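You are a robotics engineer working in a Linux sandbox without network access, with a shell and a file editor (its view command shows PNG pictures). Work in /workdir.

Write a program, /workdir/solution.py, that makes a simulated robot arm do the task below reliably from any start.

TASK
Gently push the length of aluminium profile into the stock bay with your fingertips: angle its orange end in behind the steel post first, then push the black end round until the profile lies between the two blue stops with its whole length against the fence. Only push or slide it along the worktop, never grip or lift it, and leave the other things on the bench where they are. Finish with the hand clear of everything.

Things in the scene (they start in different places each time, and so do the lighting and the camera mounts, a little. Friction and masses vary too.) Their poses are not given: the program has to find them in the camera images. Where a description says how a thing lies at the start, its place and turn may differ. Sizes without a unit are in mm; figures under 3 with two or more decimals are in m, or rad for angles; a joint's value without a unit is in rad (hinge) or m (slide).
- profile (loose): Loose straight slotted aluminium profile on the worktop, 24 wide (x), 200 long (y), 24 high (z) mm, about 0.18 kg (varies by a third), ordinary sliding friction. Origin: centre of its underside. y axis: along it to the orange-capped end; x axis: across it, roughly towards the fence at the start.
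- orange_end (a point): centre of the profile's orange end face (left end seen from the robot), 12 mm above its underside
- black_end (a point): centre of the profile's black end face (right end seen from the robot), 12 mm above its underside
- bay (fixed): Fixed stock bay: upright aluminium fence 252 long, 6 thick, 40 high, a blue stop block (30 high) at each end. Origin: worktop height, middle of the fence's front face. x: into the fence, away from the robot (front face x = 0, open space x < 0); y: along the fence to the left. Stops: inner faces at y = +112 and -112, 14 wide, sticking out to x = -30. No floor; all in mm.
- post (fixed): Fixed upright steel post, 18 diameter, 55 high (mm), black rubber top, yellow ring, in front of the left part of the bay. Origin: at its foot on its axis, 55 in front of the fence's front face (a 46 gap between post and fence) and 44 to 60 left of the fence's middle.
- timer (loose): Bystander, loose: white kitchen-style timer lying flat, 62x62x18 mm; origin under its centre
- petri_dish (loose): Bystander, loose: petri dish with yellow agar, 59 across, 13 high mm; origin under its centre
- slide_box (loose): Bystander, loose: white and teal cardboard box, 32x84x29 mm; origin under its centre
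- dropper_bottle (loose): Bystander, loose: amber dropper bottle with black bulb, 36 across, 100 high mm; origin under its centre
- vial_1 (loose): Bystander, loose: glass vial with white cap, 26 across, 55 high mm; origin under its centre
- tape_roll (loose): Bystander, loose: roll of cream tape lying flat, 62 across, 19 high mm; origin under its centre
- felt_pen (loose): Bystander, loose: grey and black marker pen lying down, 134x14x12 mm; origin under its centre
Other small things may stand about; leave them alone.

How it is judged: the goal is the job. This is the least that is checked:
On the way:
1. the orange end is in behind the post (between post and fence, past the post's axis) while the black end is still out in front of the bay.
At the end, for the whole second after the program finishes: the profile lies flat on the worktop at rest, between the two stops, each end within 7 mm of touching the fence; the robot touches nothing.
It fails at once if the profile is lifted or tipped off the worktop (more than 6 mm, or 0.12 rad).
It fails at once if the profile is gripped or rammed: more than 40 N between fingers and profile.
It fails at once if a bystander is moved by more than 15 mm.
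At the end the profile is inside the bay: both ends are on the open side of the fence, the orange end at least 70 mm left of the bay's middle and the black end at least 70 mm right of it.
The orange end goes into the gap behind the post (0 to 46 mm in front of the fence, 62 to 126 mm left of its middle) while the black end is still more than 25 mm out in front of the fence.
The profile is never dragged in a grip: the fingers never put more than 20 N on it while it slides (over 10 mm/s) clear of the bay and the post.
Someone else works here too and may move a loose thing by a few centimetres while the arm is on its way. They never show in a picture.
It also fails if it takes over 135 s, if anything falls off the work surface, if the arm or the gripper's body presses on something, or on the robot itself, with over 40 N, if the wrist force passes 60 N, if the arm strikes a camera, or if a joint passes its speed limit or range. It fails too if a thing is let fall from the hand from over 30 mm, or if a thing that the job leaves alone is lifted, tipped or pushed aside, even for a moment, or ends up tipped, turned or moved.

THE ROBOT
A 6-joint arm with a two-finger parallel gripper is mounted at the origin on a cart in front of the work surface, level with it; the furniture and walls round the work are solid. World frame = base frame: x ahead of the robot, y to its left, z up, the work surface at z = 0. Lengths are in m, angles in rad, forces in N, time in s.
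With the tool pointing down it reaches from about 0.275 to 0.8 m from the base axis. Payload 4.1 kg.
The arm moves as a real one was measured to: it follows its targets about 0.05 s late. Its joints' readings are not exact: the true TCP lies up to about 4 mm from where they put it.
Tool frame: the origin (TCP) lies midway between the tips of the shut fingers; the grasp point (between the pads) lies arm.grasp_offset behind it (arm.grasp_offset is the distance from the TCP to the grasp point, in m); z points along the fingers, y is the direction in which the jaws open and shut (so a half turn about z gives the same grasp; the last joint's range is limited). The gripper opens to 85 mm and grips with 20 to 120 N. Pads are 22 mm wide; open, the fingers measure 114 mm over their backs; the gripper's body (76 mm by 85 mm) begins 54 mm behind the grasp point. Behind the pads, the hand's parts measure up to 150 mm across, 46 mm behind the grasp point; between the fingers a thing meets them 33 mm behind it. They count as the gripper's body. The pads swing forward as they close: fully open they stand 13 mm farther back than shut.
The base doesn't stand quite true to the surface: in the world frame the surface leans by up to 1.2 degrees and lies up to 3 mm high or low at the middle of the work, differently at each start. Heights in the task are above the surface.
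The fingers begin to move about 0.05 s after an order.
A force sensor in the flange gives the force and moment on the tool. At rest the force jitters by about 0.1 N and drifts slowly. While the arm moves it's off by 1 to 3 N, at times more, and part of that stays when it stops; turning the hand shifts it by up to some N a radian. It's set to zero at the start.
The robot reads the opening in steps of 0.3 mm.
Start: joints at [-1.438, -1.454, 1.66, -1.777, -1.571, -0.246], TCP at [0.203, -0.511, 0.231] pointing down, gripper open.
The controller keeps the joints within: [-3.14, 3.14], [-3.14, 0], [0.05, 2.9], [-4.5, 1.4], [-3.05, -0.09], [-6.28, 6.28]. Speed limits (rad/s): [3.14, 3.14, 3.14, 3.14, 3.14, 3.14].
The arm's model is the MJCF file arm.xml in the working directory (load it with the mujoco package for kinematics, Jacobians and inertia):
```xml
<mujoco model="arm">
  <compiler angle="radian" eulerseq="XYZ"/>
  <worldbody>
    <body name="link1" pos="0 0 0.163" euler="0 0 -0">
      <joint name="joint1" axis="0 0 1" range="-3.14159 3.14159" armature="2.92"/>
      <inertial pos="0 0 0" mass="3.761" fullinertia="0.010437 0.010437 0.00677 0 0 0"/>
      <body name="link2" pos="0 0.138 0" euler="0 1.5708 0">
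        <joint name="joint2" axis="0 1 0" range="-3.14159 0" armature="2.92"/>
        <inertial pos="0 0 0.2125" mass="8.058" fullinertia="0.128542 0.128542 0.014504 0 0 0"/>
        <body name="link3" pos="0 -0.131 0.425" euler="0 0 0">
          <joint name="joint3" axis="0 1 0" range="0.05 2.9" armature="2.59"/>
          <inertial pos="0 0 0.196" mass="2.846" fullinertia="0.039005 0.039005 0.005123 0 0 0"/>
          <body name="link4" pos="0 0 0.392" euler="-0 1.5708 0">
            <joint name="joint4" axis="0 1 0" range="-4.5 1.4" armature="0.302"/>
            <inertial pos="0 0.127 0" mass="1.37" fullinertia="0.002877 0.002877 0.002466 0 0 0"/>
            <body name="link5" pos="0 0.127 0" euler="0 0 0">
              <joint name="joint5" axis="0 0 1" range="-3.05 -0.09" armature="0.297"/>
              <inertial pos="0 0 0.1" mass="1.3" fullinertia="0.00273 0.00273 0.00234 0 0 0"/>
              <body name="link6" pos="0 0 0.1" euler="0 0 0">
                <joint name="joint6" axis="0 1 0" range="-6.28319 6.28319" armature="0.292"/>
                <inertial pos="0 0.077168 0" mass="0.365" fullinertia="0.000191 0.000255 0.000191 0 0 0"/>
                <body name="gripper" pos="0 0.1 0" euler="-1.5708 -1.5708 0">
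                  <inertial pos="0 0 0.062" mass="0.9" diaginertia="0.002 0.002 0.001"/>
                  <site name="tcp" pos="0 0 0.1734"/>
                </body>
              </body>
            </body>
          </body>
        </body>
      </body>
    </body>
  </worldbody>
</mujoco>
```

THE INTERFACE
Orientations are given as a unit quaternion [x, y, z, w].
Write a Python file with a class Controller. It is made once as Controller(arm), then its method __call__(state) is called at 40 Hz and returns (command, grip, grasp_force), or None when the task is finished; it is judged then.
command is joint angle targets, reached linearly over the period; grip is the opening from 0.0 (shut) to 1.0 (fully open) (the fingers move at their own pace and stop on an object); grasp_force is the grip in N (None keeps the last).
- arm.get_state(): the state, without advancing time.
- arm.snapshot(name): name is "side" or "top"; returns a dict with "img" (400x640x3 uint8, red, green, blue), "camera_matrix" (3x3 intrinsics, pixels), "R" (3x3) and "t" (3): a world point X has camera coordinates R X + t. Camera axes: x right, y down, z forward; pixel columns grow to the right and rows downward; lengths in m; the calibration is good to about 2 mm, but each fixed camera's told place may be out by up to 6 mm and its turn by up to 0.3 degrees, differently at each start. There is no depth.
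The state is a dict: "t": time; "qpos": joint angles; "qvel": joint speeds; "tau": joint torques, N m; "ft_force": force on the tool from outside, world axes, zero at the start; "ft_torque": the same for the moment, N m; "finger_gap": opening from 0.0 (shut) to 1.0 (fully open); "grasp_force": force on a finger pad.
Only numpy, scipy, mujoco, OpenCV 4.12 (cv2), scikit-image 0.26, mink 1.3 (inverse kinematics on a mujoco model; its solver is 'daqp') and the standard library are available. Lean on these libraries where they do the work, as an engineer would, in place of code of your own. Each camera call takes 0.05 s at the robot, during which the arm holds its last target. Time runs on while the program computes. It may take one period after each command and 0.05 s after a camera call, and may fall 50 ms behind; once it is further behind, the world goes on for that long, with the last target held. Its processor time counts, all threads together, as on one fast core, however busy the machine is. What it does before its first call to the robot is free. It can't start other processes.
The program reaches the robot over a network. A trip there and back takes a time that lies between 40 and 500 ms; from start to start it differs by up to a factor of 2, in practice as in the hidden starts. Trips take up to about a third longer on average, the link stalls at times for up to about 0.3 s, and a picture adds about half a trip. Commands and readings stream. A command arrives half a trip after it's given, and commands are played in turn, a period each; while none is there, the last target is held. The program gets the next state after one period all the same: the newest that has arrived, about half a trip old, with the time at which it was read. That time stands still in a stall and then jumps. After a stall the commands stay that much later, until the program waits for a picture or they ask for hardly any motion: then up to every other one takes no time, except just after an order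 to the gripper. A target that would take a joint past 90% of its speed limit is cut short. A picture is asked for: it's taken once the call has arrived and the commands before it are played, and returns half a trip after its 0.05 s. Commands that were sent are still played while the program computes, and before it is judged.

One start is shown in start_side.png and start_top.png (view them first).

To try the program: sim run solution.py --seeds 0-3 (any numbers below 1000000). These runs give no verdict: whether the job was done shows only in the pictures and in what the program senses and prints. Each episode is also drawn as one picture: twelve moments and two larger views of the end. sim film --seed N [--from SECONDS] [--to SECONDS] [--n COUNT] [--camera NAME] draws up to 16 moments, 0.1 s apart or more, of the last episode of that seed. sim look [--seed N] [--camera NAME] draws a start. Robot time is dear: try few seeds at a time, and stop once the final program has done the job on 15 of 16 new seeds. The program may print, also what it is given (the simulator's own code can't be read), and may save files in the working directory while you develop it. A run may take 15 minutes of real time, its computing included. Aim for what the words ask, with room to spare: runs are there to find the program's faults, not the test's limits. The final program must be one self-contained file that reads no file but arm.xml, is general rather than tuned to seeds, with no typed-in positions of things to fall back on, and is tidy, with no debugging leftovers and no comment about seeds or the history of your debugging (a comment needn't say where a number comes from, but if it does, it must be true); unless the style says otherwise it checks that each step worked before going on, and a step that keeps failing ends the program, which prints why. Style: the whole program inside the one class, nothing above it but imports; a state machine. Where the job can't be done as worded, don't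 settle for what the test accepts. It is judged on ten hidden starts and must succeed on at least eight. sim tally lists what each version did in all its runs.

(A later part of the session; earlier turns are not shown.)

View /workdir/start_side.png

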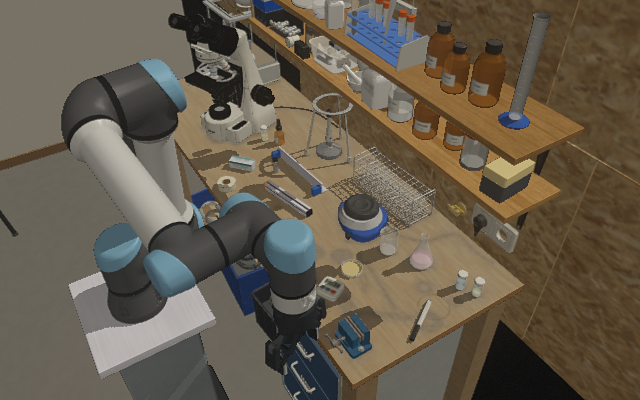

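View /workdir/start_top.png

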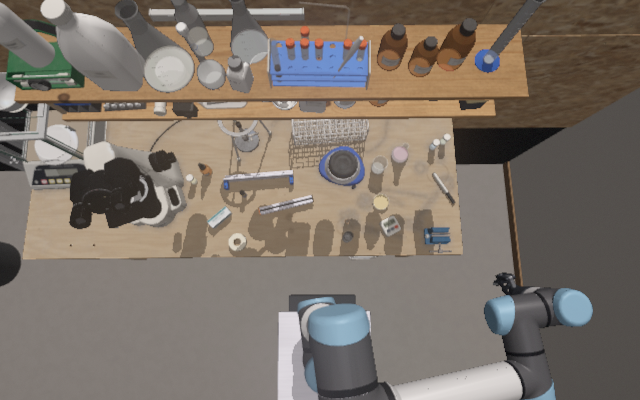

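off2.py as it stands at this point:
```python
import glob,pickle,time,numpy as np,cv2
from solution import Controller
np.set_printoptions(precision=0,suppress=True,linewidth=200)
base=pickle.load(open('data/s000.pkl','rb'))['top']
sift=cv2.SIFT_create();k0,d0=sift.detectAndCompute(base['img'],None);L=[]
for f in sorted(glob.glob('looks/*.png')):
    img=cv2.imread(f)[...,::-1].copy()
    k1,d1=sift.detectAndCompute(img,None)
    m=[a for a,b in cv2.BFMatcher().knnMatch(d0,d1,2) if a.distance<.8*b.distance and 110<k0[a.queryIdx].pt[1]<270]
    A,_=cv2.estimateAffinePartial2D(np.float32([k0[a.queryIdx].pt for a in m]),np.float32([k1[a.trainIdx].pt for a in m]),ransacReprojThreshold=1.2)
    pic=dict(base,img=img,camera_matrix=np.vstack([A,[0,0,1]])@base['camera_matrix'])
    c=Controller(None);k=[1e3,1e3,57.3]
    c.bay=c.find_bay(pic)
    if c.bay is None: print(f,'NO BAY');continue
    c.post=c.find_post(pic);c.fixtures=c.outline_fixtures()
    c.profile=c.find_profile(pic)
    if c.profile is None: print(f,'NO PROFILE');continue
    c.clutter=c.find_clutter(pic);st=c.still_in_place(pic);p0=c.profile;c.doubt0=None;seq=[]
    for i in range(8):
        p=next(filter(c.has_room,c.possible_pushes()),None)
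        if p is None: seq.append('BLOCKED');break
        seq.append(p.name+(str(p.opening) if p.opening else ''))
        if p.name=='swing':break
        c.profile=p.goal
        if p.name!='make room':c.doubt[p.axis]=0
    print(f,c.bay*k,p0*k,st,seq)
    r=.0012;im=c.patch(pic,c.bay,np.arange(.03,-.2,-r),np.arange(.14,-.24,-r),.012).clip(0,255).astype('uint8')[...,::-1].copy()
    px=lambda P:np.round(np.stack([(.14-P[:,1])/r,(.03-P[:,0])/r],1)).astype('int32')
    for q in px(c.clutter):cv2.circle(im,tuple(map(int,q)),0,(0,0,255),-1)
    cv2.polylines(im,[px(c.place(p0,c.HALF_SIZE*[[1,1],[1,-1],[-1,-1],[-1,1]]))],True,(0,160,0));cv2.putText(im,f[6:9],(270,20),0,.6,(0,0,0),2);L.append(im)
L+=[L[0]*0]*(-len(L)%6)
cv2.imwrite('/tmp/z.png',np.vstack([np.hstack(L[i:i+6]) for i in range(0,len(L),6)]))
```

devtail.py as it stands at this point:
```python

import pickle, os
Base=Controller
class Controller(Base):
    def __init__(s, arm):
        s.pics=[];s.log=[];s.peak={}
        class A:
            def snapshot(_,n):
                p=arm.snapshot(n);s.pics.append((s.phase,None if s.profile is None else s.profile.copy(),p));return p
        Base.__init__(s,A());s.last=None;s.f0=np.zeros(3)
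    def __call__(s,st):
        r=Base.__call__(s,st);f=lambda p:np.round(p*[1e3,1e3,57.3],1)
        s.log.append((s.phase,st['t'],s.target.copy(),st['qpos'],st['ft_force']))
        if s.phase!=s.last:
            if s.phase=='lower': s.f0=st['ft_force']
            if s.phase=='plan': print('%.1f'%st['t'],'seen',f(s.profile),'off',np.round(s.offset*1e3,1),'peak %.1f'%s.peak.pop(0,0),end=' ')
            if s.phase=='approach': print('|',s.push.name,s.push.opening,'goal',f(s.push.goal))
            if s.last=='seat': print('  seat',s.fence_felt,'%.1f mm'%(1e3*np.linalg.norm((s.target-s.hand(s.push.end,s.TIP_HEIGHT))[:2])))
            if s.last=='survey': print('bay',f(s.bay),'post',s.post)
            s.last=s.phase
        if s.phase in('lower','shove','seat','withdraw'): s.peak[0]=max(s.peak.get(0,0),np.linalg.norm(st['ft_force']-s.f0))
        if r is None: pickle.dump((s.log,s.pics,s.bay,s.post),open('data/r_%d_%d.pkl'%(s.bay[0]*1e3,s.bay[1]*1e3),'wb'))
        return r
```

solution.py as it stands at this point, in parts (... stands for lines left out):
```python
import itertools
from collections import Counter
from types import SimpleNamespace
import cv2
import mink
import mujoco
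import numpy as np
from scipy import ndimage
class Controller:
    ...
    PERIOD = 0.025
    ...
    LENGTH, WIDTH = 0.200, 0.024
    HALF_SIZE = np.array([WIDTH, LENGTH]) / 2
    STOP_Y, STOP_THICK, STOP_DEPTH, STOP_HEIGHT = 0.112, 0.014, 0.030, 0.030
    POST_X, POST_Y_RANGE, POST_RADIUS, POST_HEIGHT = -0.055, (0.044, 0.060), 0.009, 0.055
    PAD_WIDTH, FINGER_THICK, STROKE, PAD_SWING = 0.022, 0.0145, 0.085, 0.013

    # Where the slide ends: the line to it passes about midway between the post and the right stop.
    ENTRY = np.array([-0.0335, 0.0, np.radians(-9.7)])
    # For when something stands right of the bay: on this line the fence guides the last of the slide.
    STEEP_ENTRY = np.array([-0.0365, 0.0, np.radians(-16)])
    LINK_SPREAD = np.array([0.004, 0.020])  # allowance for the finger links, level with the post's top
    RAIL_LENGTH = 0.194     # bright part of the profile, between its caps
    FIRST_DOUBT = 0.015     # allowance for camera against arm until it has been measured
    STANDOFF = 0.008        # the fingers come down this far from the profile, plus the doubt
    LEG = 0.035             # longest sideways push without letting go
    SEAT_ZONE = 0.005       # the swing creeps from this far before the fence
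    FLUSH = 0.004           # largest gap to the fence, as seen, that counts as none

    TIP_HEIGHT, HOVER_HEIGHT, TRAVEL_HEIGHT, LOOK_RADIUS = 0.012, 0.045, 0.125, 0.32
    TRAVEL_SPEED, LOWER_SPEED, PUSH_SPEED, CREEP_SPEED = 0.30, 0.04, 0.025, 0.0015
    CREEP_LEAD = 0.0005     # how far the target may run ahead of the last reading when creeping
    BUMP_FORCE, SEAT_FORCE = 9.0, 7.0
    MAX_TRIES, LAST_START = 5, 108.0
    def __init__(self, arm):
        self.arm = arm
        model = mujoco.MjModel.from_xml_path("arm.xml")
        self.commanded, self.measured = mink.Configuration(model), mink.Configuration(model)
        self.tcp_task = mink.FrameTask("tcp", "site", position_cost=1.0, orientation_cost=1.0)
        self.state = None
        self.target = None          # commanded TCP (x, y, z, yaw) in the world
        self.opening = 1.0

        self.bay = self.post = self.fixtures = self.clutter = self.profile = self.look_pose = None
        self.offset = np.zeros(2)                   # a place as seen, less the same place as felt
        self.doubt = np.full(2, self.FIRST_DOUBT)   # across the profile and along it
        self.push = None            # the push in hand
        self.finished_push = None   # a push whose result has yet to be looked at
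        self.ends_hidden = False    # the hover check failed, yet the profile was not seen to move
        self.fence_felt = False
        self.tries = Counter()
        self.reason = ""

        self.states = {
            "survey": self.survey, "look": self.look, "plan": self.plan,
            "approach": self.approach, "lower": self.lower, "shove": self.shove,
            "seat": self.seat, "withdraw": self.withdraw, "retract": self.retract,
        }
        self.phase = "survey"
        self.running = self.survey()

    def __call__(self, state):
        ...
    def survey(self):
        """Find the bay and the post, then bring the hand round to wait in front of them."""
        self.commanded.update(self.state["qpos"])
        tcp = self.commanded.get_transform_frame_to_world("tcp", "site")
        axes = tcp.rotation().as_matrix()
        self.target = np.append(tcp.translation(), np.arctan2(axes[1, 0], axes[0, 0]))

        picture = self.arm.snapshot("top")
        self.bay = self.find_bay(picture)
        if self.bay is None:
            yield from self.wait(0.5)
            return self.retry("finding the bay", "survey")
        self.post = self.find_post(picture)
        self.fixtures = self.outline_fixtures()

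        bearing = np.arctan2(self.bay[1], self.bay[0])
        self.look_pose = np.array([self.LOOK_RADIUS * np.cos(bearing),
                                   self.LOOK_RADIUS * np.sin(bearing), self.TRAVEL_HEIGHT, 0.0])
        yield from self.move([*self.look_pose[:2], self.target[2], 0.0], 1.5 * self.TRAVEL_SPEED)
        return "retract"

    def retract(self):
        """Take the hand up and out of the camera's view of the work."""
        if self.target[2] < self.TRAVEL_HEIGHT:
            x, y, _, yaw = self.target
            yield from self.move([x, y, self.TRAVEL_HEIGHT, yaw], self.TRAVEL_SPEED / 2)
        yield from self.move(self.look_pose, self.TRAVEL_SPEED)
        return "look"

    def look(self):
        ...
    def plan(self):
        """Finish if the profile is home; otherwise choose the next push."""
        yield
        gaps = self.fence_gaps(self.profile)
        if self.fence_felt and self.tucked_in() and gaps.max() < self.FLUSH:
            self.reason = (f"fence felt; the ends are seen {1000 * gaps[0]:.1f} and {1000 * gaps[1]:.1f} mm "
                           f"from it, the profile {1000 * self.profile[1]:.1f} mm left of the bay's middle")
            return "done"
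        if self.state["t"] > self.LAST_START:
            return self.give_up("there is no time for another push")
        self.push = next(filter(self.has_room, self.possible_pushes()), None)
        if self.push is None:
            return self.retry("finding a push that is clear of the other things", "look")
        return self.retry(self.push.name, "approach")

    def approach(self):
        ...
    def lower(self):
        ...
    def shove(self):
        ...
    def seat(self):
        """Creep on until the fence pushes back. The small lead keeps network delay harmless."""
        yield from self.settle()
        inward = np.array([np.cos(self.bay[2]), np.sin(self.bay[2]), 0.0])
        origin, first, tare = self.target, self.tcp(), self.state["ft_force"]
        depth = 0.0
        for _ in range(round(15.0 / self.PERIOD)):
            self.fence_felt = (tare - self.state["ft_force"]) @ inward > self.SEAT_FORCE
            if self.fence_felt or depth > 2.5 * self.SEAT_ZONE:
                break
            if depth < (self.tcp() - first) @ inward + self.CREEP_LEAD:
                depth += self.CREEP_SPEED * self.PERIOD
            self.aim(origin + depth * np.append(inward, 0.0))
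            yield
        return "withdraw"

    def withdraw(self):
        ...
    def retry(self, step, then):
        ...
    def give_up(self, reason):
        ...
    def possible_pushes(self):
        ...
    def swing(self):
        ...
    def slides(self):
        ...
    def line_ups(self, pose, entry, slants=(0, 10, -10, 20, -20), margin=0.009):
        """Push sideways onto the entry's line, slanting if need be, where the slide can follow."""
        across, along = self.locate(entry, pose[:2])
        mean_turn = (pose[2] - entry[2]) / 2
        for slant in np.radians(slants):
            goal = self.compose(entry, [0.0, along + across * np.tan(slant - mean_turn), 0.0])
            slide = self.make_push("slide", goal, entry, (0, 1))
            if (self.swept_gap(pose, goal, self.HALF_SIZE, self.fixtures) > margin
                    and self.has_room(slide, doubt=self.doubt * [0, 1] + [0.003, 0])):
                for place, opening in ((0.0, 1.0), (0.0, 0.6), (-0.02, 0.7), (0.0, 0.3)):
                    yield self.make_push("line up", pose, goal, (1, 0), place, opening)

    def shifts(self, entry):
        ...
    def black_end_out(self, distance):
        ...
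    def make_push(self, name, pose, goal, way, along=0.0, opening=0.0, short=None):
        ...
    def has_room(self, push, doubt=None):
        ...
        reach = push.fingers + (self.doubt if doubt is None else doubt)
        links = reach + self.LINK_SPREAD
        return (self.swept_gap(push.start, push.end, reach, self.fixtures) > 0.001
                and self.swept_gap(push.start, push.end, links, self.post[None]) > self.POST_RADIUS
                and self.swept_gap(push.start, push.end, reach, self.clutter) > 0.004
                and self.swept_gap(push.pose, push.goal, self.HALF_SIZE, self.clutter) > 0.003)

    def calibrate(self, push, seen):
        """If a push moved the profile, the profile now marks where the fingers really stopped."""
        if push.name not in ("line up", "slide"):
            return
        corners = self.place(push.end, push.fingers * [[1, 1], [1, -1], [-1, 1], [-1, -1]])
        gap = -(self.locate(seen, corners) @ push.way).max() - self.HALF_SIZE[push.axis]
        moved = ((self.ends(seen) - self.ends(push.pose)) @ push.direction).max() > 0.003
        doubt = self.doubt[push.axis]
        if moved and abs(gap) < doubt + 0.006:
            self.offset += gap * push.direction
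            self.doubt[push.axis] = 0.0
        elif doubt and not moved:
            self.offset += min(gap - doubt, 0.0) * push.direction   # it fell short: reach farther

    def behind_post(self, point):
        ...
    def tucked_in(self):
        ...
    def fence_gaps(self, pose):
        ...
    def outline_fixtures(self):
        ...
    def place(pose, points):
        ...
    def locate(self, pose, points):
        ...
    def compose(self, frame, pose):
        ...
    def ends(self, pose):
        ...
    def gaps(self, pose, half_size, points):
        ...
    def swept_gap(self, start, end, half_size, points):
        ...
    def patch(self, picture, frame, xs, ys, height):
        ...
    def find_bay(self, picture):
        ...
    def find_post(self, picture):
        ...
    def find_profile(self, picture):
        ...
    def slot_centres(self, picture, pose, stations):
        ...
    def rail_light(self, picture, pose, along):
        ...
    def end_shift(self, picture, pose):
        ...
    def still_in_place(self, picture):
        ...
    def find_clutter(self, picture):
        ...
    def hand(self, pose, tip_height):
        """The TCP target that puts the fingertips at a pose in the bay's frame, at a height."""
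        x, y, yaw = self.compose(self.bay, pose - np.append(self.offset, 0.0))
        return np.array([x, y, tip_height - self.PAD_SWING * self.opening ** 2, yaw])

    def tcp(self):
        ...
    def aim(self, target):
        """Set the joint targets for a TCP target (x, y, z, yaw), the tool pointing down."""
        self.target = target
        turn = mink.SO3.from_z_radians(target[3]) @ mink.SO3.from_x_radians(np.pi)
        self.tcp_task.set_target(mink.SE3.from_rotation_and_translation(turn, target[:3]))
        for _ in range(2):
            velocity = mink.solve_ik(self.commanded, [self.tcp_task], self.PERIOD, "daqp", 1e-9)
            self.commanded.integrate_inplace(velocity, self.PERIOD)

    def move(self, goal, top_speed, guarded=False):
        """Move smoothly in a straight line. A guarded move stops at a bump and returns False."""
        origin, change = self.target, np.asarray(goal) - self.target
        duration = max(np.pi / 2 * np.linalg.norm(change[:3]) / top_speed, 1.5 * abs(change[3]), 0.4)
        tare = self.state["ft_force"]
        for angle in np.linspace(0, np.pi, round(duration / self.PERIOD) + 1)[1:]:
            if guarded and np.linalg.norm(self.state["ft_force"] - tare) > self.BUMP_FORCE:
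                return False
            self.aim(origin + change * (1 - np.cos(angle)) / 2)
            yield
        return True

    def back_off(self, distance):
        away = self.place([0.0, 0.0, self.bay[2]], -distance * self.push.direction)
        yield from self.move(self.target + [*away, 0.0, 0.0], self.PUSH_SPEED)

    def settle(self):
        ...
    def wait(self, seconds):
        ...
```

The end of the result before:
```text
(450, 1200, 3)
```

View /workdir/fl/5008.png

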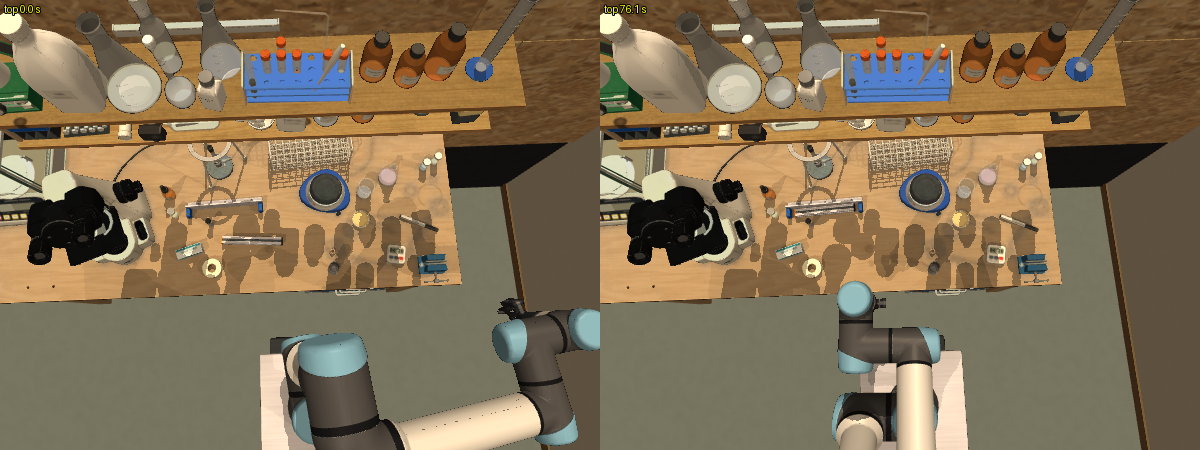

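```bash
cd /workdir; python -c "
import cv2,glob,numpy as np
R=[];E=[]
for f in sorted(glob.glob('fl/*.png')):
    a=cv2.imread(f);A=a[150:295,130:470];B=a[150:295,730:1070]
    d=cv2.resize(np.clip(3*cv2.absdiff(A,B).astype(int),0,255).astype('uint8'),None,fx=1.4,fy=1.4);cv2.putText(d,f[3:7],(0,15),0,.5,(0,255,0));R.append(d)
    e=cv2.resize(B[20:135,20:200],None,fx=2.6,fy=2.6,interpolation=cv2.INTER_CUBIC);cv2.putText(e,f[3:7],(0,15),0,.5,(0,255,0));E.append(e)
for n,R in(('z',R),('y',E)):cv2.imwrite('/tmp/%s.png'%n,np.vstack([np.hstack(R[i:i+4]) for i in range(0,16,4)]))"
```

View /tmp/z.png

View /tmp/y.png

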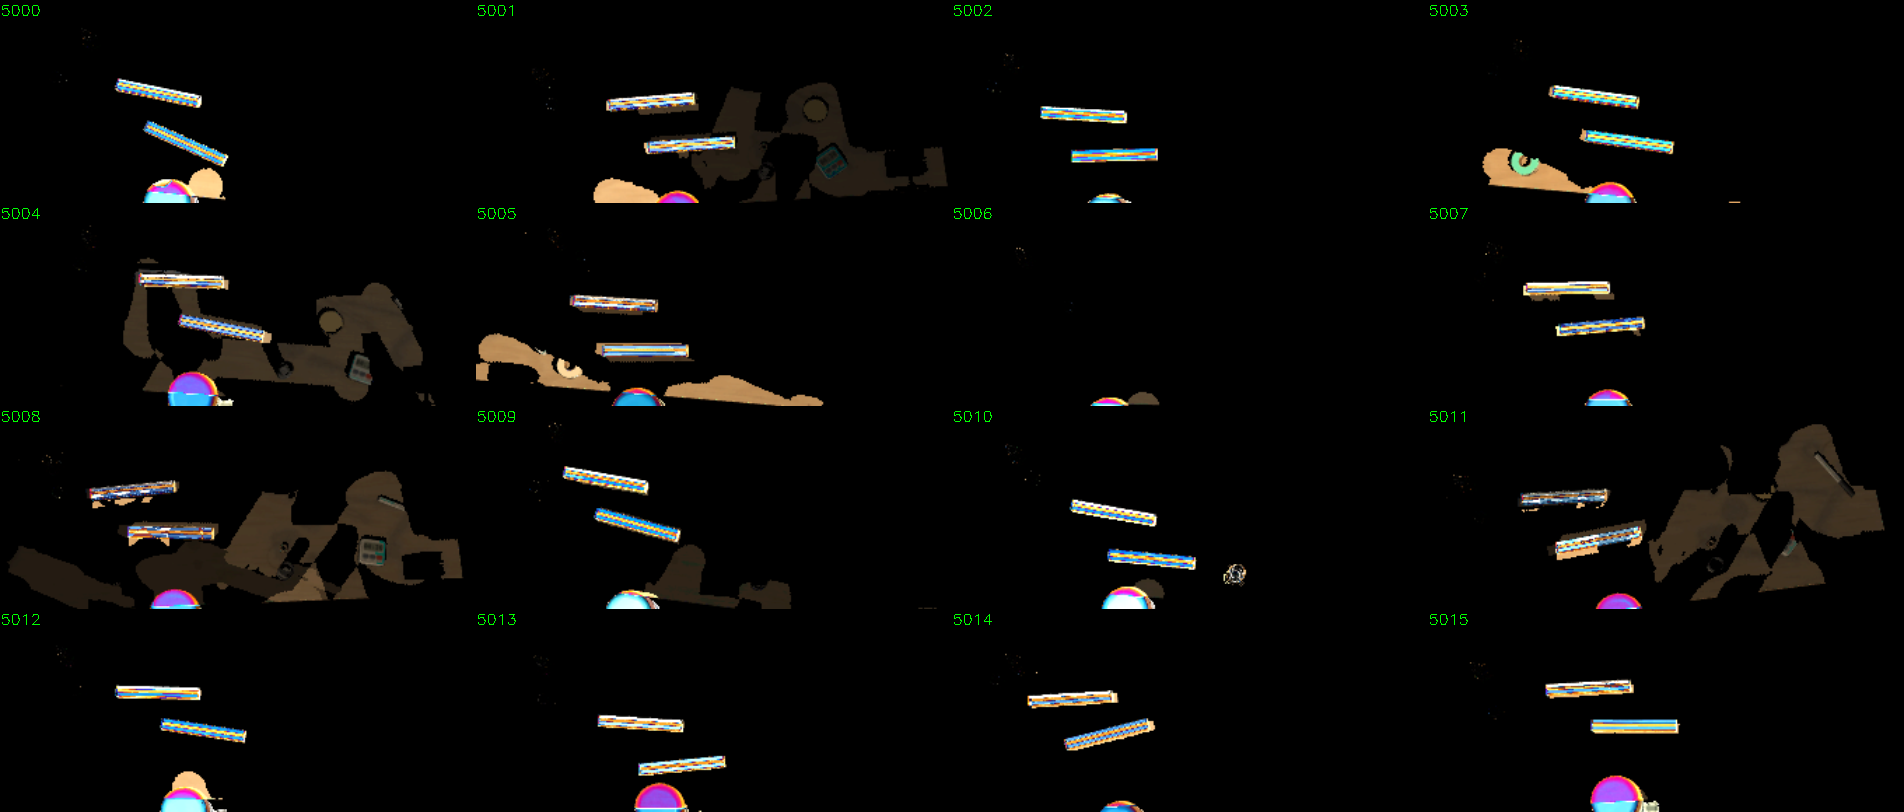

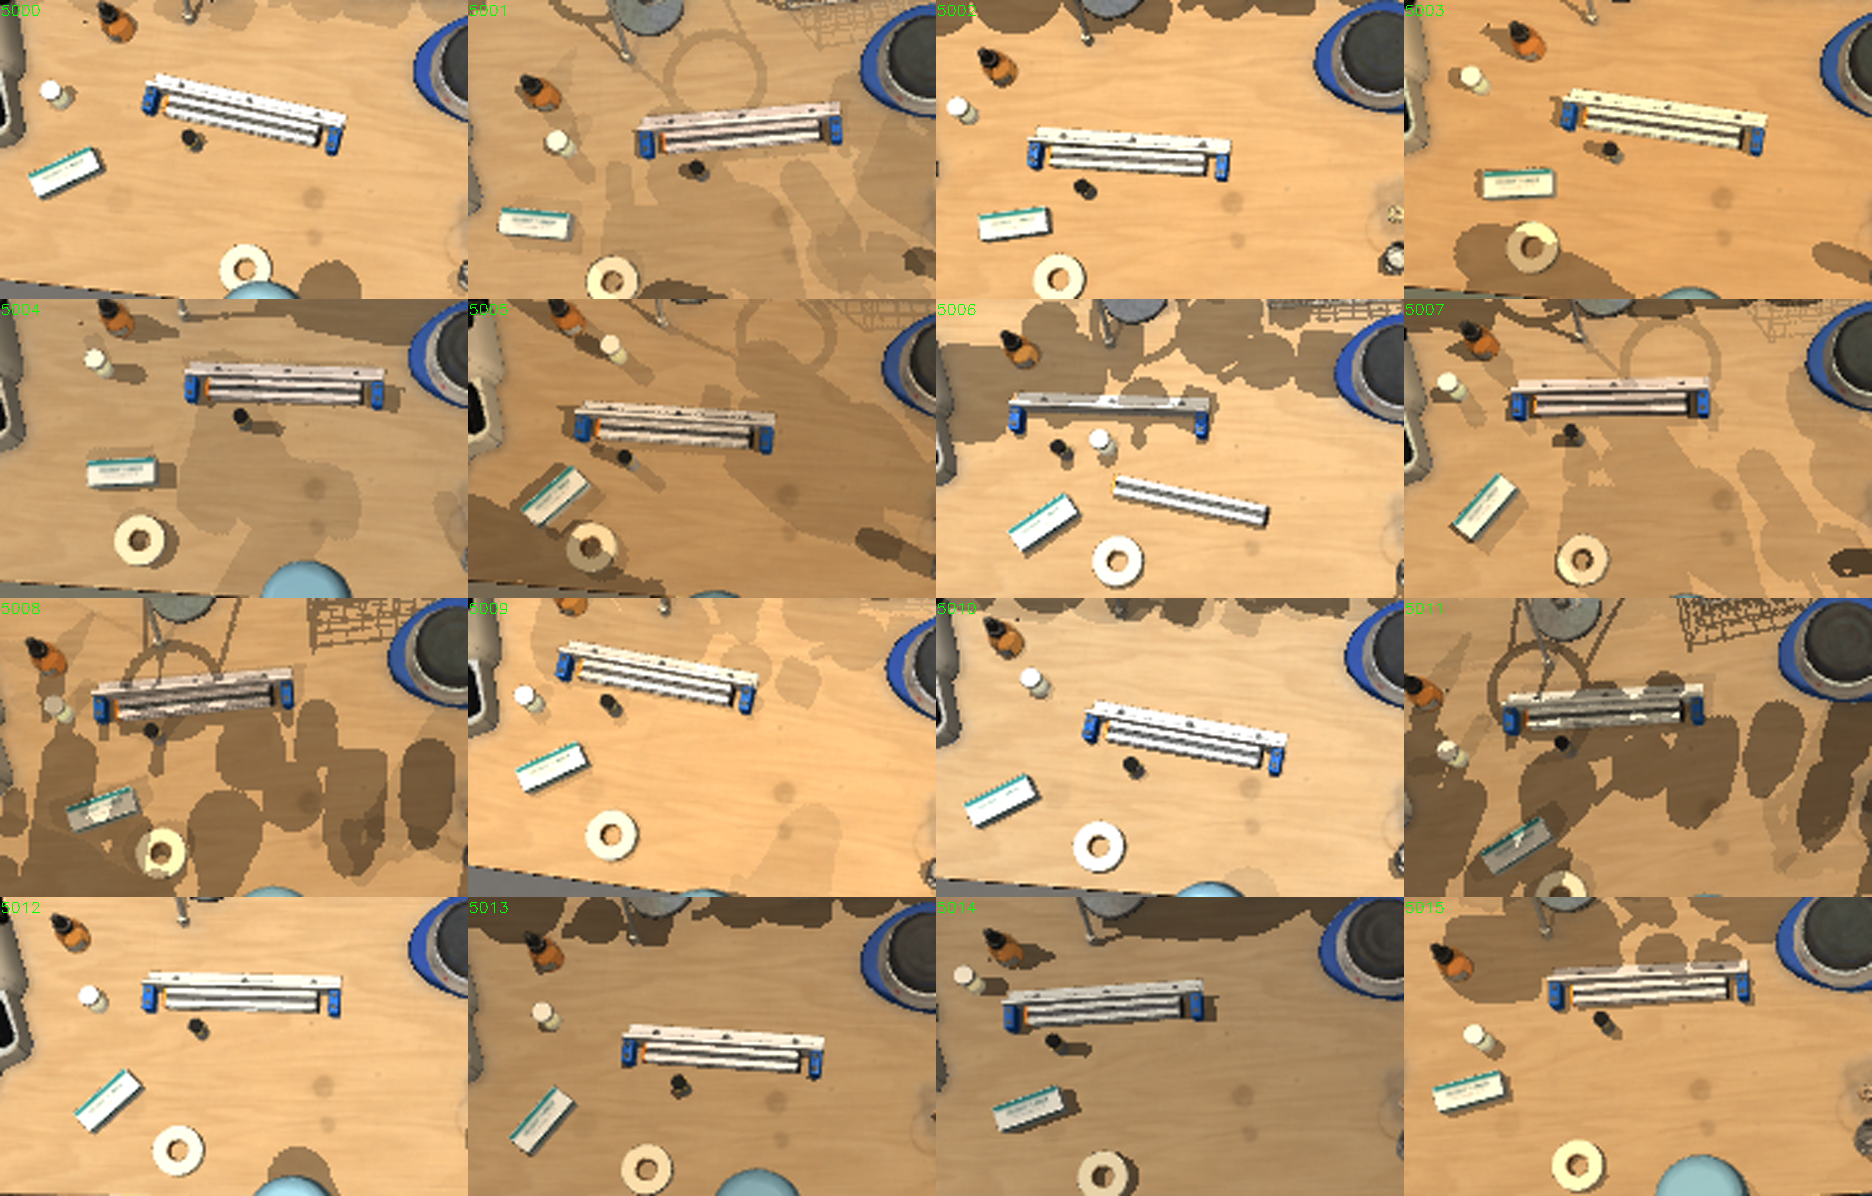

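```bash
cd /workdir; p=$(sim look --seed 5010 --camera top | sed 's/picture: //'); mv $p looks/5010.png; sed -e "s#looks/\*.png#looks/5010.png#" off2.py > o3.py; python o3.py; sim film --seed 5010 --from 4 --to 10 --n 6 --camera side;  sim film --seed 5010 --from 27 --to 37 --n 6 --camera side
```

```text
looks/5010.png [550. 209.  -6.] [-104. -108.    5.] True ['line up1.0', 'slide', 'slide', 'swing']
picture: /workdir/pics/part_5_5010.png
picture: /workdir/pics/part_6_5010.png
```

View /workdir/pics/part_5_5010.png

View /workdir/pics/part_6_5010.png

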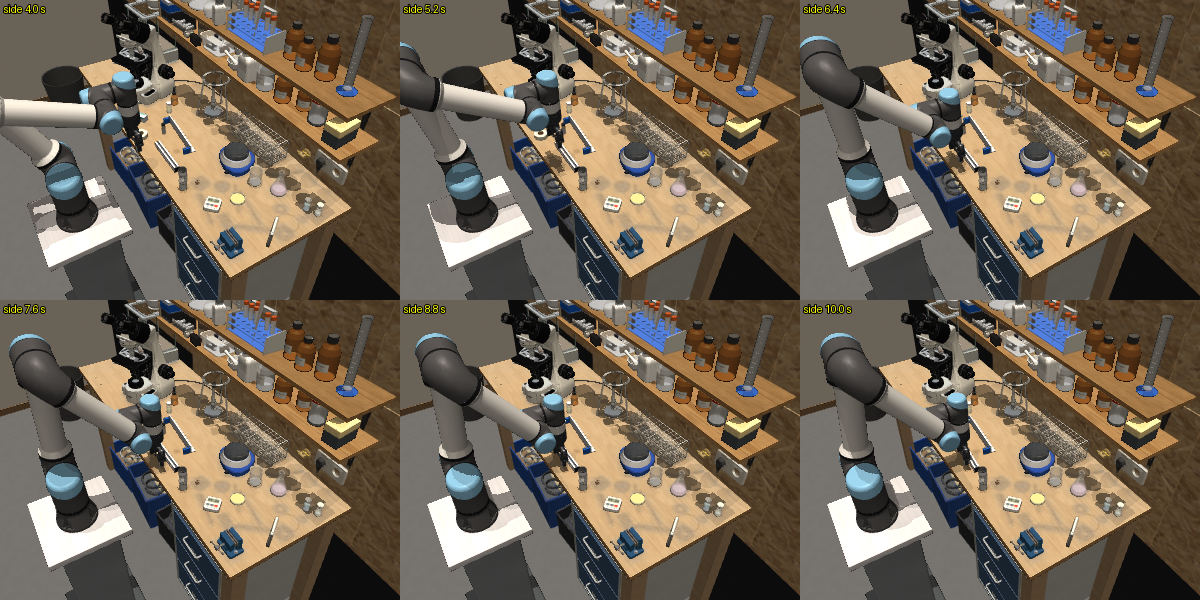

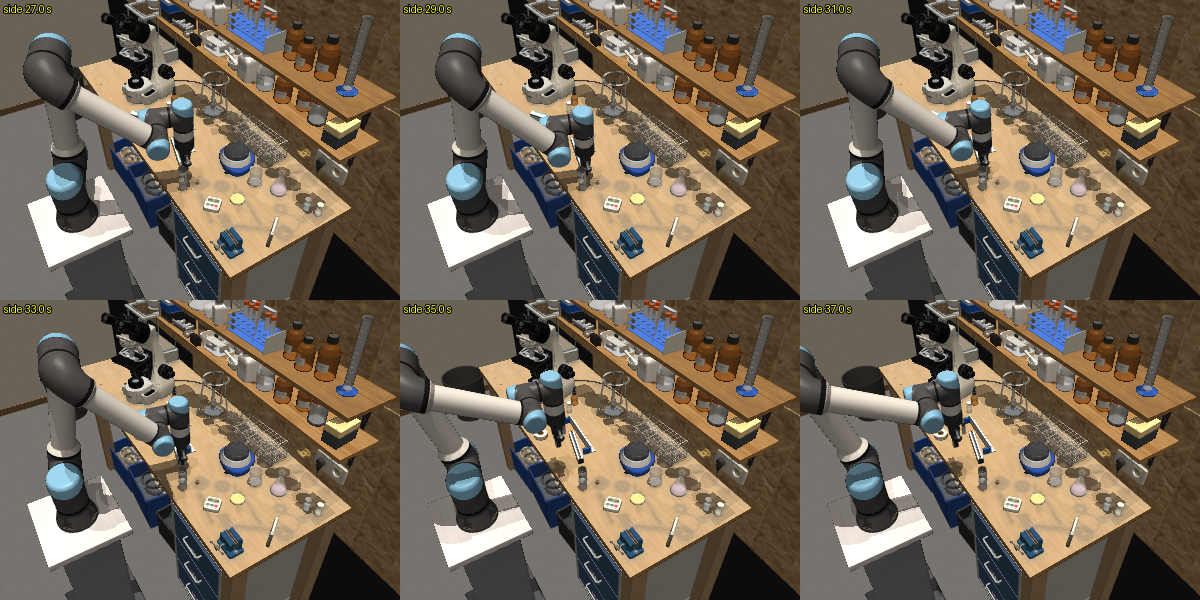

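```bash
cd /workdir; cat > tor.py <<'E'
import numpy as np
from solution import Controller
c=Controller(None);rng=np.random.default_rng(0);G=[]
for i in range(4000):
    bay=np.array([rng.uniform(.545,.65),rng.uniform(.115,.32),rng.uniform(-.122,.122)])
    p=np.array([rng.uniform(-.128,-.1),rng.uniform(-.116,-.078),rng.uniform(-.2,.2)])
    T=c.locate(bay,np.array([[.405,-.085]]))
    a,l=c.locate(c.ENTRY,p[:2]);g=c.compose(c.ENTRY,[0,l+a*np.tan(-(p[2]-c.ENTRY[2])/2),0])
    u=c.make_push('l',p,g,(1,0),0,1.);s=c.make_push('s',g,c.ENTRY,(0,1));n=np.r_[rng.normal(0,.005,2),0]
    f=lambda q,hs:min(c.gaps(q,np.array(h),T)[0] for h in hs)-.017
    H=[(.0195,.075),(.038,.043)]
    G.append([f(u.start+n,H),f(s.start+n*[0,1,0],H),f(s.start+n*[0,1,0],[(.011,.075)])])
G=np.array(G);print('line-up, slide upright, slide leaning');print((G<0).mean(0),(G<.008).mean(0))
E
python tor.py
```

```text
line-up, slide upright, slide leaning
[0.0045 0.0155 0.0015] [0.011 0.035 0.006]
```

```bash
cd /workdir; python - <<'E'
s=open('solution.py').read()
def rep(a,b):
    global s
    assert s.count(a)==1,a
    s=s.replace(a,b)
rep('''    RAIL_LENGTH =''','''    HAND_HALF_SIZE = np.array([0.038, 0.075])   # the hand above its fingers, seen from above
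    LEAN = np.radians(20)   # enough to keep one side of the hand behind the edge of its pads
    RAIL_LENGTH =''')
rep("# commanded TCP (x, y, z, yaw) in the world","# commanded TCP (x, y, z, yaw, lean) in the world")
rep("np.append(tcp.translation(), np.arctan2(axes[1, 0], axes[0, 0]))","np.array([*tcp.translation(), np.arctan2(axes[1, 0], axes[0, 0]), 0.0])")
rep('''        self.look_pose = np.array([self.LOOK_RADIUS * np.cos(bearing),
                                   self.LOOK_RADIUS * np.sin(bearing), self.TRAVEL_HEIGHT, 0.0])
        yield from self.move([*self.look_pose[:2], self.target[2], 0.0], 1.5 * self.TRAVEL_SPEED)
''','''        x, y = self.LOOK_RADIUS * np.cos(bearing), self.LOOK_RADIUS * np.sin(bearing)
        self.look_pose = np.array([x, y, self.TRAVEL_HEIGHT, 0.0, 0.0])
        yield from self.move([x, y, self.target[2], 0.0, 0.0], 1.5 * self.TRAVEL_SPEED)
''')
rep('''            x, y, _, yaw = self.target
            yield from self.move([x, y, self.TRAVEL_HEIGHT, yaw], self.TRAVEL_SPEED / 2)''','''            x, y, _, yaw, lean = self.target
            yield from self.move([x, y, self.TRAVEL_HEIGHT, yaw, lean], self.TRAVEL_SPEED / 2)''')
rep("self.aim(origin + depth * np.append(inward, 0.0))","self.aim(origin + depth * np.append(inward, [0.0, 0.0]))")
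rep("self.target + [*away, 0.0, 0.0]","self.target + [*away, 0.0, 0.0, 0.0]")
rep('''        return self.retry(self.push.name, "approach")''','''        self.lean = self.choose_lean(self.push)
        return self.retry(self.push.name, "approach")''')
rep('''        self.opening = 1.0

''','''        self.opening = 1.0
        self.lean = 0.0             # the hand's tilt about its jaw line, positive towards the fence

''')
rep('''                for place, opening in ((0.0, 1.0), (0.0, 0.6), (-0.02, 0.7), (0.0, 0.3)):
                    yield self.make_push("line up", pose, goal, (1, 0), place, opening)
''','''                wide = [self.make_push("line up", pose, goal, (1, 0), place, 1.0) for place in (0.0, 0.02)]
                yield from sorted(wide, key=lambda push: -min(self.hand_gap(push), self.FIRST_DOUBT))
                for place, opening in ((0.0, 0.6), (-0.02, 0.7), (0.0, 0.3)):
                    yield self.make_push("line up", pose, goal, (1, 0), place, opening)
''')
rep('''    def calibrate(self, push, seen):''','''    def hand_gap(self, push):
        """The room left between the wide part of the hand and the other things, should they be tall."""
        return self.swept_gap(push.start, push.end, self.HAND_HALF_SIZE, self.clutter)

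    def choose_lean(self, push):
        """Behind the black end, lean away from a thing that the wide part of the hand might brush."""
        if push.way[1] <= 0 or self.hand_gap(push) > self.FIRST_DOUBT:
            return 0.0
        nearest = self.clutter[self.gaps(push.start, self.HAND_HALF_SIZE, self.clutter).argmin()]
        return -self.LEAN * np.sign(self.locate(push.start, nearest)[0])

    def calibrate(self, push, seen):''')
rep('''        return np.array([x, y, tip_height - self.PAD_SWING * self.opening ** 2, yaw])
''','''        z = tip_height - self.PAD_SWING * self.opening ** 2 + self.PAD_WIDTH / 4 * abs(self.lean)
        return np.array([x, y, z, yaw, self.lean])
''')
rep('''for a TCP target (x, y, z, yaw), the tool pointing down."""''','''for a TCP target (x, y, z, yaw, lean), the tool pointing down."""''')
rep('''mink.SO3.from_z_radians(target[3]) @ mink.SO3.from_x_radians(np.pi)''','''mink.SO3.from_rpy_radians(np.pi, target[4], target[3])''')
rep('''1.5 * abs(change[3]), 0.4)''','''1.5 * abs(change[3:]).max(), 0.4)''')
open('solution.py','w').write(s)
E
python -c "
import mink,numpy as np
print((mink.SO3.from_rpy_radians(np.pi,.3,.2).as_matrix()-(mink.SO3.from_z_radians(.2)@mink.SO3.from_y_radians(.3)@mink.SO3.from_x_radians(np.pi)).as_matrix()).round(6).any(), -mink.SO3.from_rpy_radians(np.pi,.3,0).as_matrix()[:,2])"
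sed -i "s/seq.append(p.name+/seq.append(p.name+('%+d'%np.degrees(c.choose_lean(p)) if c.choose_lean(p) else '')+/" off2.py; python off2.py | grep -v "\['line up1.0', 'slide', \('slide', \)\?'swing'\]"
sed -i "s/s.push.opening,'goal'/s.push.opening,'lean %.2f'%s.lean,'goal'/" devtail.py; cat solution.py devtail.py > dev.py; sim run dev.py --seeds 5010,115; sim tally | tail -1
```

```text
False [2.95520207e-01 1.22464680e-16 9.55336489e-01]
looks/101.png [583. 200.   1.] [-101. -108.    4.] True ['line up1.0', 'slide-20', 'slide', 'swing']
looks/102.png [639. 185.  -3.] [-102. -108.   -4.] True ['line up1.0', 'slide-20', 'slide-20', 'swing']
looks/103.png [597. 174.   5.] [-109. -100.    5.] True ['line up1.0', 'slide-20', 'slide', 'swing']
looks/109.png [607. 302.  -3.] [-112.  -80.    1.] True ['line up0.6', 'slide', 'swing']
looks/111.png [553. 221.   2.] [-119. -107.    5.] True ['line up1.0', 'slide+20', 'slide', 'swing']
looks/114.png [633. 276.   2.] [-105. -112.  -11.] True ['line up1.0', 'slide-20', 'slide', 'swing']
looks/115.png [652. 175.   4.] [-123. -102.   -7.] True ['line up1.0', 'slide-20', 'slide-20', 'swing']
looks/116.png [625. 243.   6.] [-118.  -98.   -7.] True ['line up1.0', 'slide-20', 'slide-20', 'swing']
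looks/124.png [619. 255.   3.] [-116. -102.   -8.] True ['line up1.0', 'slide-20', 'slide', 'swing']
looks/126.png [628. 207.   6.] [-113. -111.   -9.] True ['line up1.0', 'slide-20', 'slide-20', 'swing']
looks/127.png [623. 212.   5.] [-120. -114.   -7.] True ['line up1.0', 'slide-20', 'slide-20', 'swing']
looks/129.png [616. 241.   5.] [-102. -104.   11.] True ['line up1.0', 'slide-20', 'slide-20', 'swing']
looks/132.png [592. 158.   4.] [ -99. -103.   11.] True ['line up1.0', 'slide-20', 'slide-20', 'swing']
looks/133.png [640. 228.   1.] [-112.  -93.    4.] True ['line up1.0', 'slide-20', 'swing']
looks/134.png [610. 204.   4.] [-125. -107.   -4.] True ['line up1.0', 'slide-20', 'slide', 'swing']
looks/137.png [612. 267.   2.] [-126.  -98.    6.] True ['make room', 'line up0.6', 'slide', 'slide', 'swing']
looks/138.png [626. 280.   6.] [-125.  -92.   -6.] True ['line up1.0', 'slide-20', 'slide', 'swing']
looks/141.png [559. 207.  -5.] [-111.  -88.   -2.] True ['line up1.0', 'slide+20', 'slide', 'swing']
looks/147.png [633. 189.   0.] [-114. -111.   -8.] True ['line up1.0', 'slide-20', 'slide-20', 'swing']
looks/149.png [630. 208.   3.] [-110.  -99.   -9.] True ['line up1.0', 'slide-20', 'slide-20', 'swing']
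looks/153.png [623. 277.   5.] [-104. -116.   -6.] True ['line up1.0', 'slide-20', 'slide', 'swing']
looks/157.png [571. 132.  -5.] [-103.  -90.  -10.] True ['line up1.0', 'slide+20', 'slide', 'swing']
looks/5006.png [615. 304.  -1.] [-114. -111.  -10.] True ['BLOCKED']
looks/5010.png [550. 209.  -6.] [-104. -108.    5.] True ['line up1.0', 'slide+20', 'slide', 'swing']
seed 5010: ran (69.89 s, 1.7 s of it while the program computed)
  peaks (forces smoothed over 0.04 s; joint_speed as a share of its limit): {'wrist_N': 8.91, 'joint_speed': 0.44}
  printed:
    bay [543.7 204.3  -5.7] post [-0.055   0.0515]
    3.3 seen [-104.1 -108.4    4.7] off [0. 0.] peak 0.0 | line up 1.0 lean 0.00 goal [ -52.4 -110.7   -9.7]
    14.4 seen [ -68.6 -108.8   -9.9] off [-1.4  0.2] peak 4.9 | line up 1.0 lean 0.00 goal [ -52.6 -111.6   -9.7]
    23.2 seen [ -52.4 -111.5   -9.9] off [-1.4  0.2] peak 3.4 | slide 0.0 lean 0.35 goal [-42.2 -52.9  -9.9]
    35.1 seen [-46.9 -71.1  -9.2] off [-2.1 -3.5] peak 2.1 | slide 0.0 lean 0.00 goal [-35.3   0.   -9.2]
    47.8 seen [-35.6  -0.4  -9.3] off [-2.2 -4. ] peak 1.8 | swing 0.0 lean 0.00 goal [-12.   -0.4   0. ]
      seat True 4.9 mm
    67.3 seen [-12.7   0.5  -0.1] off [-2.2 -4. ] peak 9.9 done: fence felt; the ends are seen 0.6 and 0.8 mm from it, the profile 0.5 mm left of the bay's middle
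seed 115: ran (73.51 s, 2.42 s of it while the program computed)
  peaks (forces smoothed over 0.04 s; joint_speed as a share of its limit): {'wrist_N': 9.73, 'joint_speed': 0.42}
  printed:
    bay [642.2 179.1   4.3] post [-0.055  0.046]
    3.3 seen [-120.3  -99.    -7.3] off [0. 0.] peak 0.0 | line up 1.0 lean 0.00 goal [ -68.  -109.7  -16. ]
    16.0 seen [ -87.1 -105.5  -16.5] off [-4.8  1.4] peak 2.1 | line up 1.0 lean 0.00 goal [ -68.3 -111.   -16. ]
    26.3 seen [ -68.1 -111.4  -16.4] off [-4.9  1.4] peak 2.6 | slide 0.0 lean -0.35 goal [-52.1 -57.2 -16.4]
    39.0 seen [-54.4 -74.5 -18.1] off [-5.6 -1. ] peak 2.1 | slide 0.0 lean -0.35 goal [-30.    0.  -18.1]
    53.2 seen [-36.8   3.4 -14. ] off [-5.5 -0.5] peak 2.3 | swing 0.0 lean 0.00 goal [-12.    3.4   0. ]
      seat True 4.1 mm
    70.6 seen [-13.1   3.   -0. ] off [-5.5 -0.5] peak 9.4 done: fence felt; the ends are seen 1.0 and 1.2 mm from it, the profile 3.0 mm left of the bay's middle
seed 115 drawn, picture: /workdir/pics/film_50_115.png
seed 5010 drawn, picture: /workdir/pics/film_50_5010.png
2 run
The program as it stands hasn't run.
```

```bash
cd /workdir; python - <<'E'
s=open('solution.py').read()
def rep(a,b):
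    global s
    assert s.count(a)==1,a
    s=s.replace(a,b)
rep("self.swept_gap(push.start, push.end, self.HAND_HALF_SIZE, self.clutter)","self.swept_gap(push.start, push.end, self.HAND_HALF_SIZE + self.doubt, self.clutter)")
rep("-min(self.hand_gap(push), self.FIRST_DOUBT))","-min(self.hand_gap(push), 0.0))")
rep("self.hand_gap(push) > self.FIRST_DOUBT:","self.hand_gap(push) > 0.0:")
rep("return np.array([x, y, z, yaw, self.lean])","return np.array([x, y, z, yaw - self.LEAN_TURN * self.lean, self.lean])")
rep('''    RAIL_LENGTH =''','''    LEAN_TURN = 0.06        # leaning fingers turn the profile by about this share of the lean
    RAIL_LENGTH =''')
open('solution.py','w').write(s)
E
python off2.py | grep -v "\['line up1.0', 'slide', \('slide', \)\?'swing'\]"; cat solution.py devtail.py > dev.py; sim run dev.py --seeds 5010,126; sim tally dev.py | tail -2
```

```text
looks/101.png [583. 200.   1.] [-101. -108.    4.] True ['line up1.0', 'slide-20', 'slide', 'swing']
looks/109.png [607. 302.  -3.] [-112.  -80.    1.] True ['line up0.6', 'slide', 'swing']
looks/111.png [553. 221.   2.] [-119. -107.    5.] True ['line up1.0', 'slide+20', 'slide', 'swing']
looks/115.png [652. 175.   4.] [-123. -102.   -7.] True ['line up1.0', 'slide-20', 'slide-20', 'swing']
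looks/116.png [625. 243.   6.] [-118.  -98.   -7.] True ['line up1.0', 'slide-20', 'slide', 'swing']
looks/126.png [628. 207.   6.] [-113. -111.   -9.] True ['line up1.0', 'slide-20', 'slide-20', 'swing']
looks/127.png [623. 212.   5.] [-120. -114.   -7.] True ['line up1.0', 'slide-20', 'slide', 'swing']
looks/137.png [612. 267.   2.] [-126.  -98.    6.] True ['make room', 'line up0.6', 'slide', 'slide', 'swing']
looks/138.png [626. 280.   6.] [-125.  -92.   -6.] True ['line up1.0', 'slide-20', 'slide', 'swing']
looks/141.png [559. 207.  -5.] [-111.  -88.   -2.] True ['line up1.0', 'slide+20', 'slide', 'swing']
looks/149.png [630. 208.   3.] [-110.  -99.   -9.] True ['line up1.0', 'slide-20', 'slide', 'swing']
looks/5006.png [615. 304.  -1.] [-114. -111.  -10.] True ['BLOCKED']
looks/5010.png [550. 209.  -6.] [-104. -108.    5.] True ['line up1.0', 'slide+20', 'slide', 'swing']
seed 5010: ran (71.77 s, 1.62 s of it while the program computed)
  peaks (forces smoothed over 0.04 s; joint_speed as a share of its limit): {'wrist_N': 8.59, 'joint_speed': 0.44}
  printed:
    bay [543.7 204.3  -5.7] post [-0.055   0.0515]
    3.3 seen [-104.1 -108.4    4.7] off [0. 0.] peak 0.0 | line up 1.0 lean 0.00 goal [ -52.4 -110.7   -9.7]
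    14.4 seen [ -68.6 -108.8   -9.9] off [-1.4  0.2] peak 4.9 | line up 1.0 lean 0.00 goal [ -52.6 -111.6   -9.7]
    23.2 seen [ -52.4 -111.5   -9.9] off [-1.4  0.2] peak 3.4 | slide 0.0 lean 0.35 goal [-42.2 -52.9  -9.9]
    35.1 seen [-45.8 -70.9  -9.7] off [-2.  -3.1] peak 2.1 | slide 0.0 lean 0.00 goal [-33.7   0.   -9.7]
    47.8 seen [-34.1  -0.6  -9.9] off [-2.1 -3.8] peak 1.9 | swing 0.0 lean 0.00 goal [-12.   -0.6   0. ]
      seat True 4.9 mm
    69.1 seen [-12.7   0.   -0.1] off [-2.1 -3.8] peak 9.3 done: fence felt; the ends are seen 0.6 and 0.8 mm from it, the profile 0.0 mm left of the bay's middle
seed 126: ran (74.43 s, 1.62 s of it while the program computed)
  peaks (forces smoothed over 0.04 s; joint_speed as a share of its limit): {'wrist_N': 11.12, 'joint_speed': 0.43}
  printed:
    bay [621.4 211.9   7. ] post [-0.055  0.046]
    3.3 seen [-112.5 -109.5   -9.4] off [0. 0.] peak 0.0 | line up 1.0 lean 0.00 goal [ -53.9 -119.4   -9.7]
    16.3 seen [ -68.7 -116.2   -9.9] off [-0.4  0.1] peak 3.5 | line up 1.0 lean 0.00 goal [ -53.8 -118.8   -9.7]
    26.2 seen [ -53.6 -118.7   -9.7] off [-0.3  0. ] peak 3.7 | slide 0.0 lean -0.35 goal [-43.3 -58.4  -9.7]
    39.5 seen [-44.4 -75.6 -11.2] off [-0.7 -2.3] peak 1.9 | slide 0.0 lean -0.35 goal [-29.5   0.  -11.2]
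    53.6 seen [-30.7   1.1 -10.9] off [-0.5 -1.5] peak 1.5 | swing 0.0 lean 0.00 goal [-12.    1.1   0. ]
      seat True 5.2 mm
    71.6 seen [-12.7   1.   -0.1] off [-0.5 -1.5] peak 11.7 done: fence felt; the ends are seen 0.5 and 0.8 mm from it, the profile 1.0 mm left of the bay's middle
seed 126 drawn, picture: /workdir/pics/film_52_126.png
seed 5010 drawn, picture: /workdir/pics/film_52_5010.png
2 run
version 13, dev.py: 2 runs, on seeds 115,5010; peak wrist force 10 N, highest fall 0 mm, largest shift of a thing to be left alone 0 mm
version 14, dev.py as it stands: 2 runs, on seeds 126,5010; peak wrist force 11 N, highest fall 0 mm, largest shift of a thing to be left alone 0 mm
```

```bash
cd /workdir; python -m pyflakes solution.py 2>/dev/null; awk 'length>115' solution.py; sim run solution.py --seeds 7000-7007 | grep -v drawn; sim tally | tail -1
```

```text
seed 7000: ran (68.74 s, 2.01 s of it while the program computed)
  peaks (forces smoothed over 0.04 s; joint_speed as a share of its limit): {'wrist_N': 9.77, 'joint_speed': 0.41}
  printed:
    done: fence felt; the ends are seen -0.3 and 0.9 mm from it, the profile 0.5 mm left of the bay's middle
seed 7001: ran (65.13 s, 1.82 s of it while the program computed)
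  peaks (forces smoothed over 0.04 s; joint_speed as a share of its limit): {'wrist_N': 10.16, 'joint_speed': 0.46}
  printed:
    done: fence felt; the ends are seen -0.7 and -0.1 mm from it, the profile -0.5 mm left of the bay's middle
seed 7002: ran (68.08 s, 1.7 s of it while the program computed)
  peaks (forces smoothed over 0.04 s; joint_speed as a share of its limit): {'wrist_N': 9.45, 'joint_speed': 0.43}
  printed:
    done: fence felt; the ends are seen 0.1 and 0.9 mm from it, the profile -0.0 mm left of the bay's middle
seed 7003: ran (68.25 s, 1.9 s of it while the program computed)
  peaks (forces smoothed over 0.04 s; joint_speed as a share of its limit): {'wrist_N': 10.57, 'joint_speed': 0.44}
  printed:
    done: fence felt; the ends are seen 0.8 and 0.9 mm from it, the profile -0.0 mm left of the bay's middle
seed 7004: ran (115.24 s, 2.86 s of it while the program computed)
  peaks (forces smoothed over 0.04 s; joint_speed as a share of its limit): {'wrist_N': 12.71, 'joint_speed': 0.48}
  printed:
    the profile does not show where it was: looking again
    the profile does not show where it was: looking again
    done: fence felt; the ends are seen 1.6 and 0.9 mm from it, the profile -0.5 mm left of the bay's middle
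seed 7005: ran (65.59 s, 1.88 s of it while the program computed)
  peaks (forces smoothed over 0.04 s; joint_speed as a share of its limit): {'wrist_N': 12.9, 'joint_speed': 0.44}
  printed:
    done: fence felt; the ends are seen -0.1 and -0.4 mm from it, the profile 0.5 mm left of the bay's middle
seed 7006: ran (71.2 s, 1.92 s of it while the program computed)
  peaks (forces smoothed over 0.04 s; joint_speed as a share of its limit): {'wrist_N': 10.64, 'joint_speed': 0.43}
  printed:
    done: fence felt; the ends are seen 0.8 and 1.2 mm from it, the profile 0.5 mm left of the bay's middle
seed 7007: ran (68.22 s, 1.93 s of it while the program computed)
  peaks (forces smoothed over 0.04 s; joint_speed as a share of its limit): {'wrist_N': 9.98, 'joint_speed': 0.47}
  printed:
    done: fence felt; the ends are seen 1.2 and 0.2 mm from it, the profile 0.5 mm left of the bay's middle
8 run
version 15, solution.py as it stands: 8 runs, on seeds 7000-7007; peak wrist force 13 N, highest fall 0 mm, largest shift of a thing to be left alone 0 mm
```

```bash
cd /workdir; sim film --seed 7004 --from 3 --to 115 --n 16 --camera top
```

```bash
cd /workdir; sim run dev.py --seeds 7004
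```

```text
picture: /workdir/pics/part_7_7004.png
```

```text
seed 7004: ran (115.24 s, 2.86 s of it while the program computed)
  peaks (forces smoothed over 0.04 s; joint_speed as a share of its limit): {'wrist_N': 12.71, 'joint_speed': 0.48}
  printed:
    bay [592.1 284.1  -4.1] post [-0.055  0.058]
    3.2 seen [-121.  -115.1    7.3] off [0. 0.] peak 0.0 | line up 1.0 lean 0.00 goal [ -53.4 -116.5   -9.7]
    16.2 seen [ -69.8 -114.5   -9.9] off [-1.7  0.3] peak 5.3 | line up 1.0 lean 0.00 goal [ -53.6 -117.3   -9.7]
    25.4 seen [ -53.3 -116.9  -10. ] off [-1.9  0.3] peak 4.9 | slide 0.0 lean 0.00 goal [-40.8 -46.6 -10. ]
    38.2 seen [-43.4 -57.4  -9.7] off [-1.2  4.1] peak 2.6 | slide 0.0 lean 0.00 goal [-33.5   0.   -9.7]
    50.2 seen [-34.   -0.1  -9.7] off [-1.2  3.9] peak 2.5 | swing 0.0 lean 0.00 goal [-12.   -0.1   0. ]
      seat True 3.3 mm
    64.5 seen [-15.3  -0.5   1.7] off [-1.2  3.9] peak 12.3 | swing 0.0 lean 0.00 goal [-12.   -0.5   0. ]
    the profile does not show where it was: looking again
    70.7 seen [-15.3  -0.5   1.7] off [-1.2  3.9] peak 0.0 | swing 0.0 lean 0.00 goal [-12.   -0.5   0. ]
      seat False 4.0 mm
    94.8 seen [-13.3  -0.5   0.2] off [-1.2  3.9] peak 7.5 | swing 0.0 lean 0.00 goal [-12.   -0.5   0. ]
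    the profile does not show where it was: looking again
    100.8 seen [-13.3  -0.5   0.2] off [-1.2  3.9] peak 0.0 | swing 0.0 lean 0.00 goal [-12.   -0.5   0. ]
      seat True 4.1 mm
    113.0 seen [-13.3  -0.5   0.2] off [-1.2  3.9] peak 9.8 done: fence felt; the ends are seen 1.6 and 0.9 mm from it, the profile -0.5 mm left of the bay's middle
seed 7004 drawn, picture: /workdir/pics/film_61_7004.png
1 run
```

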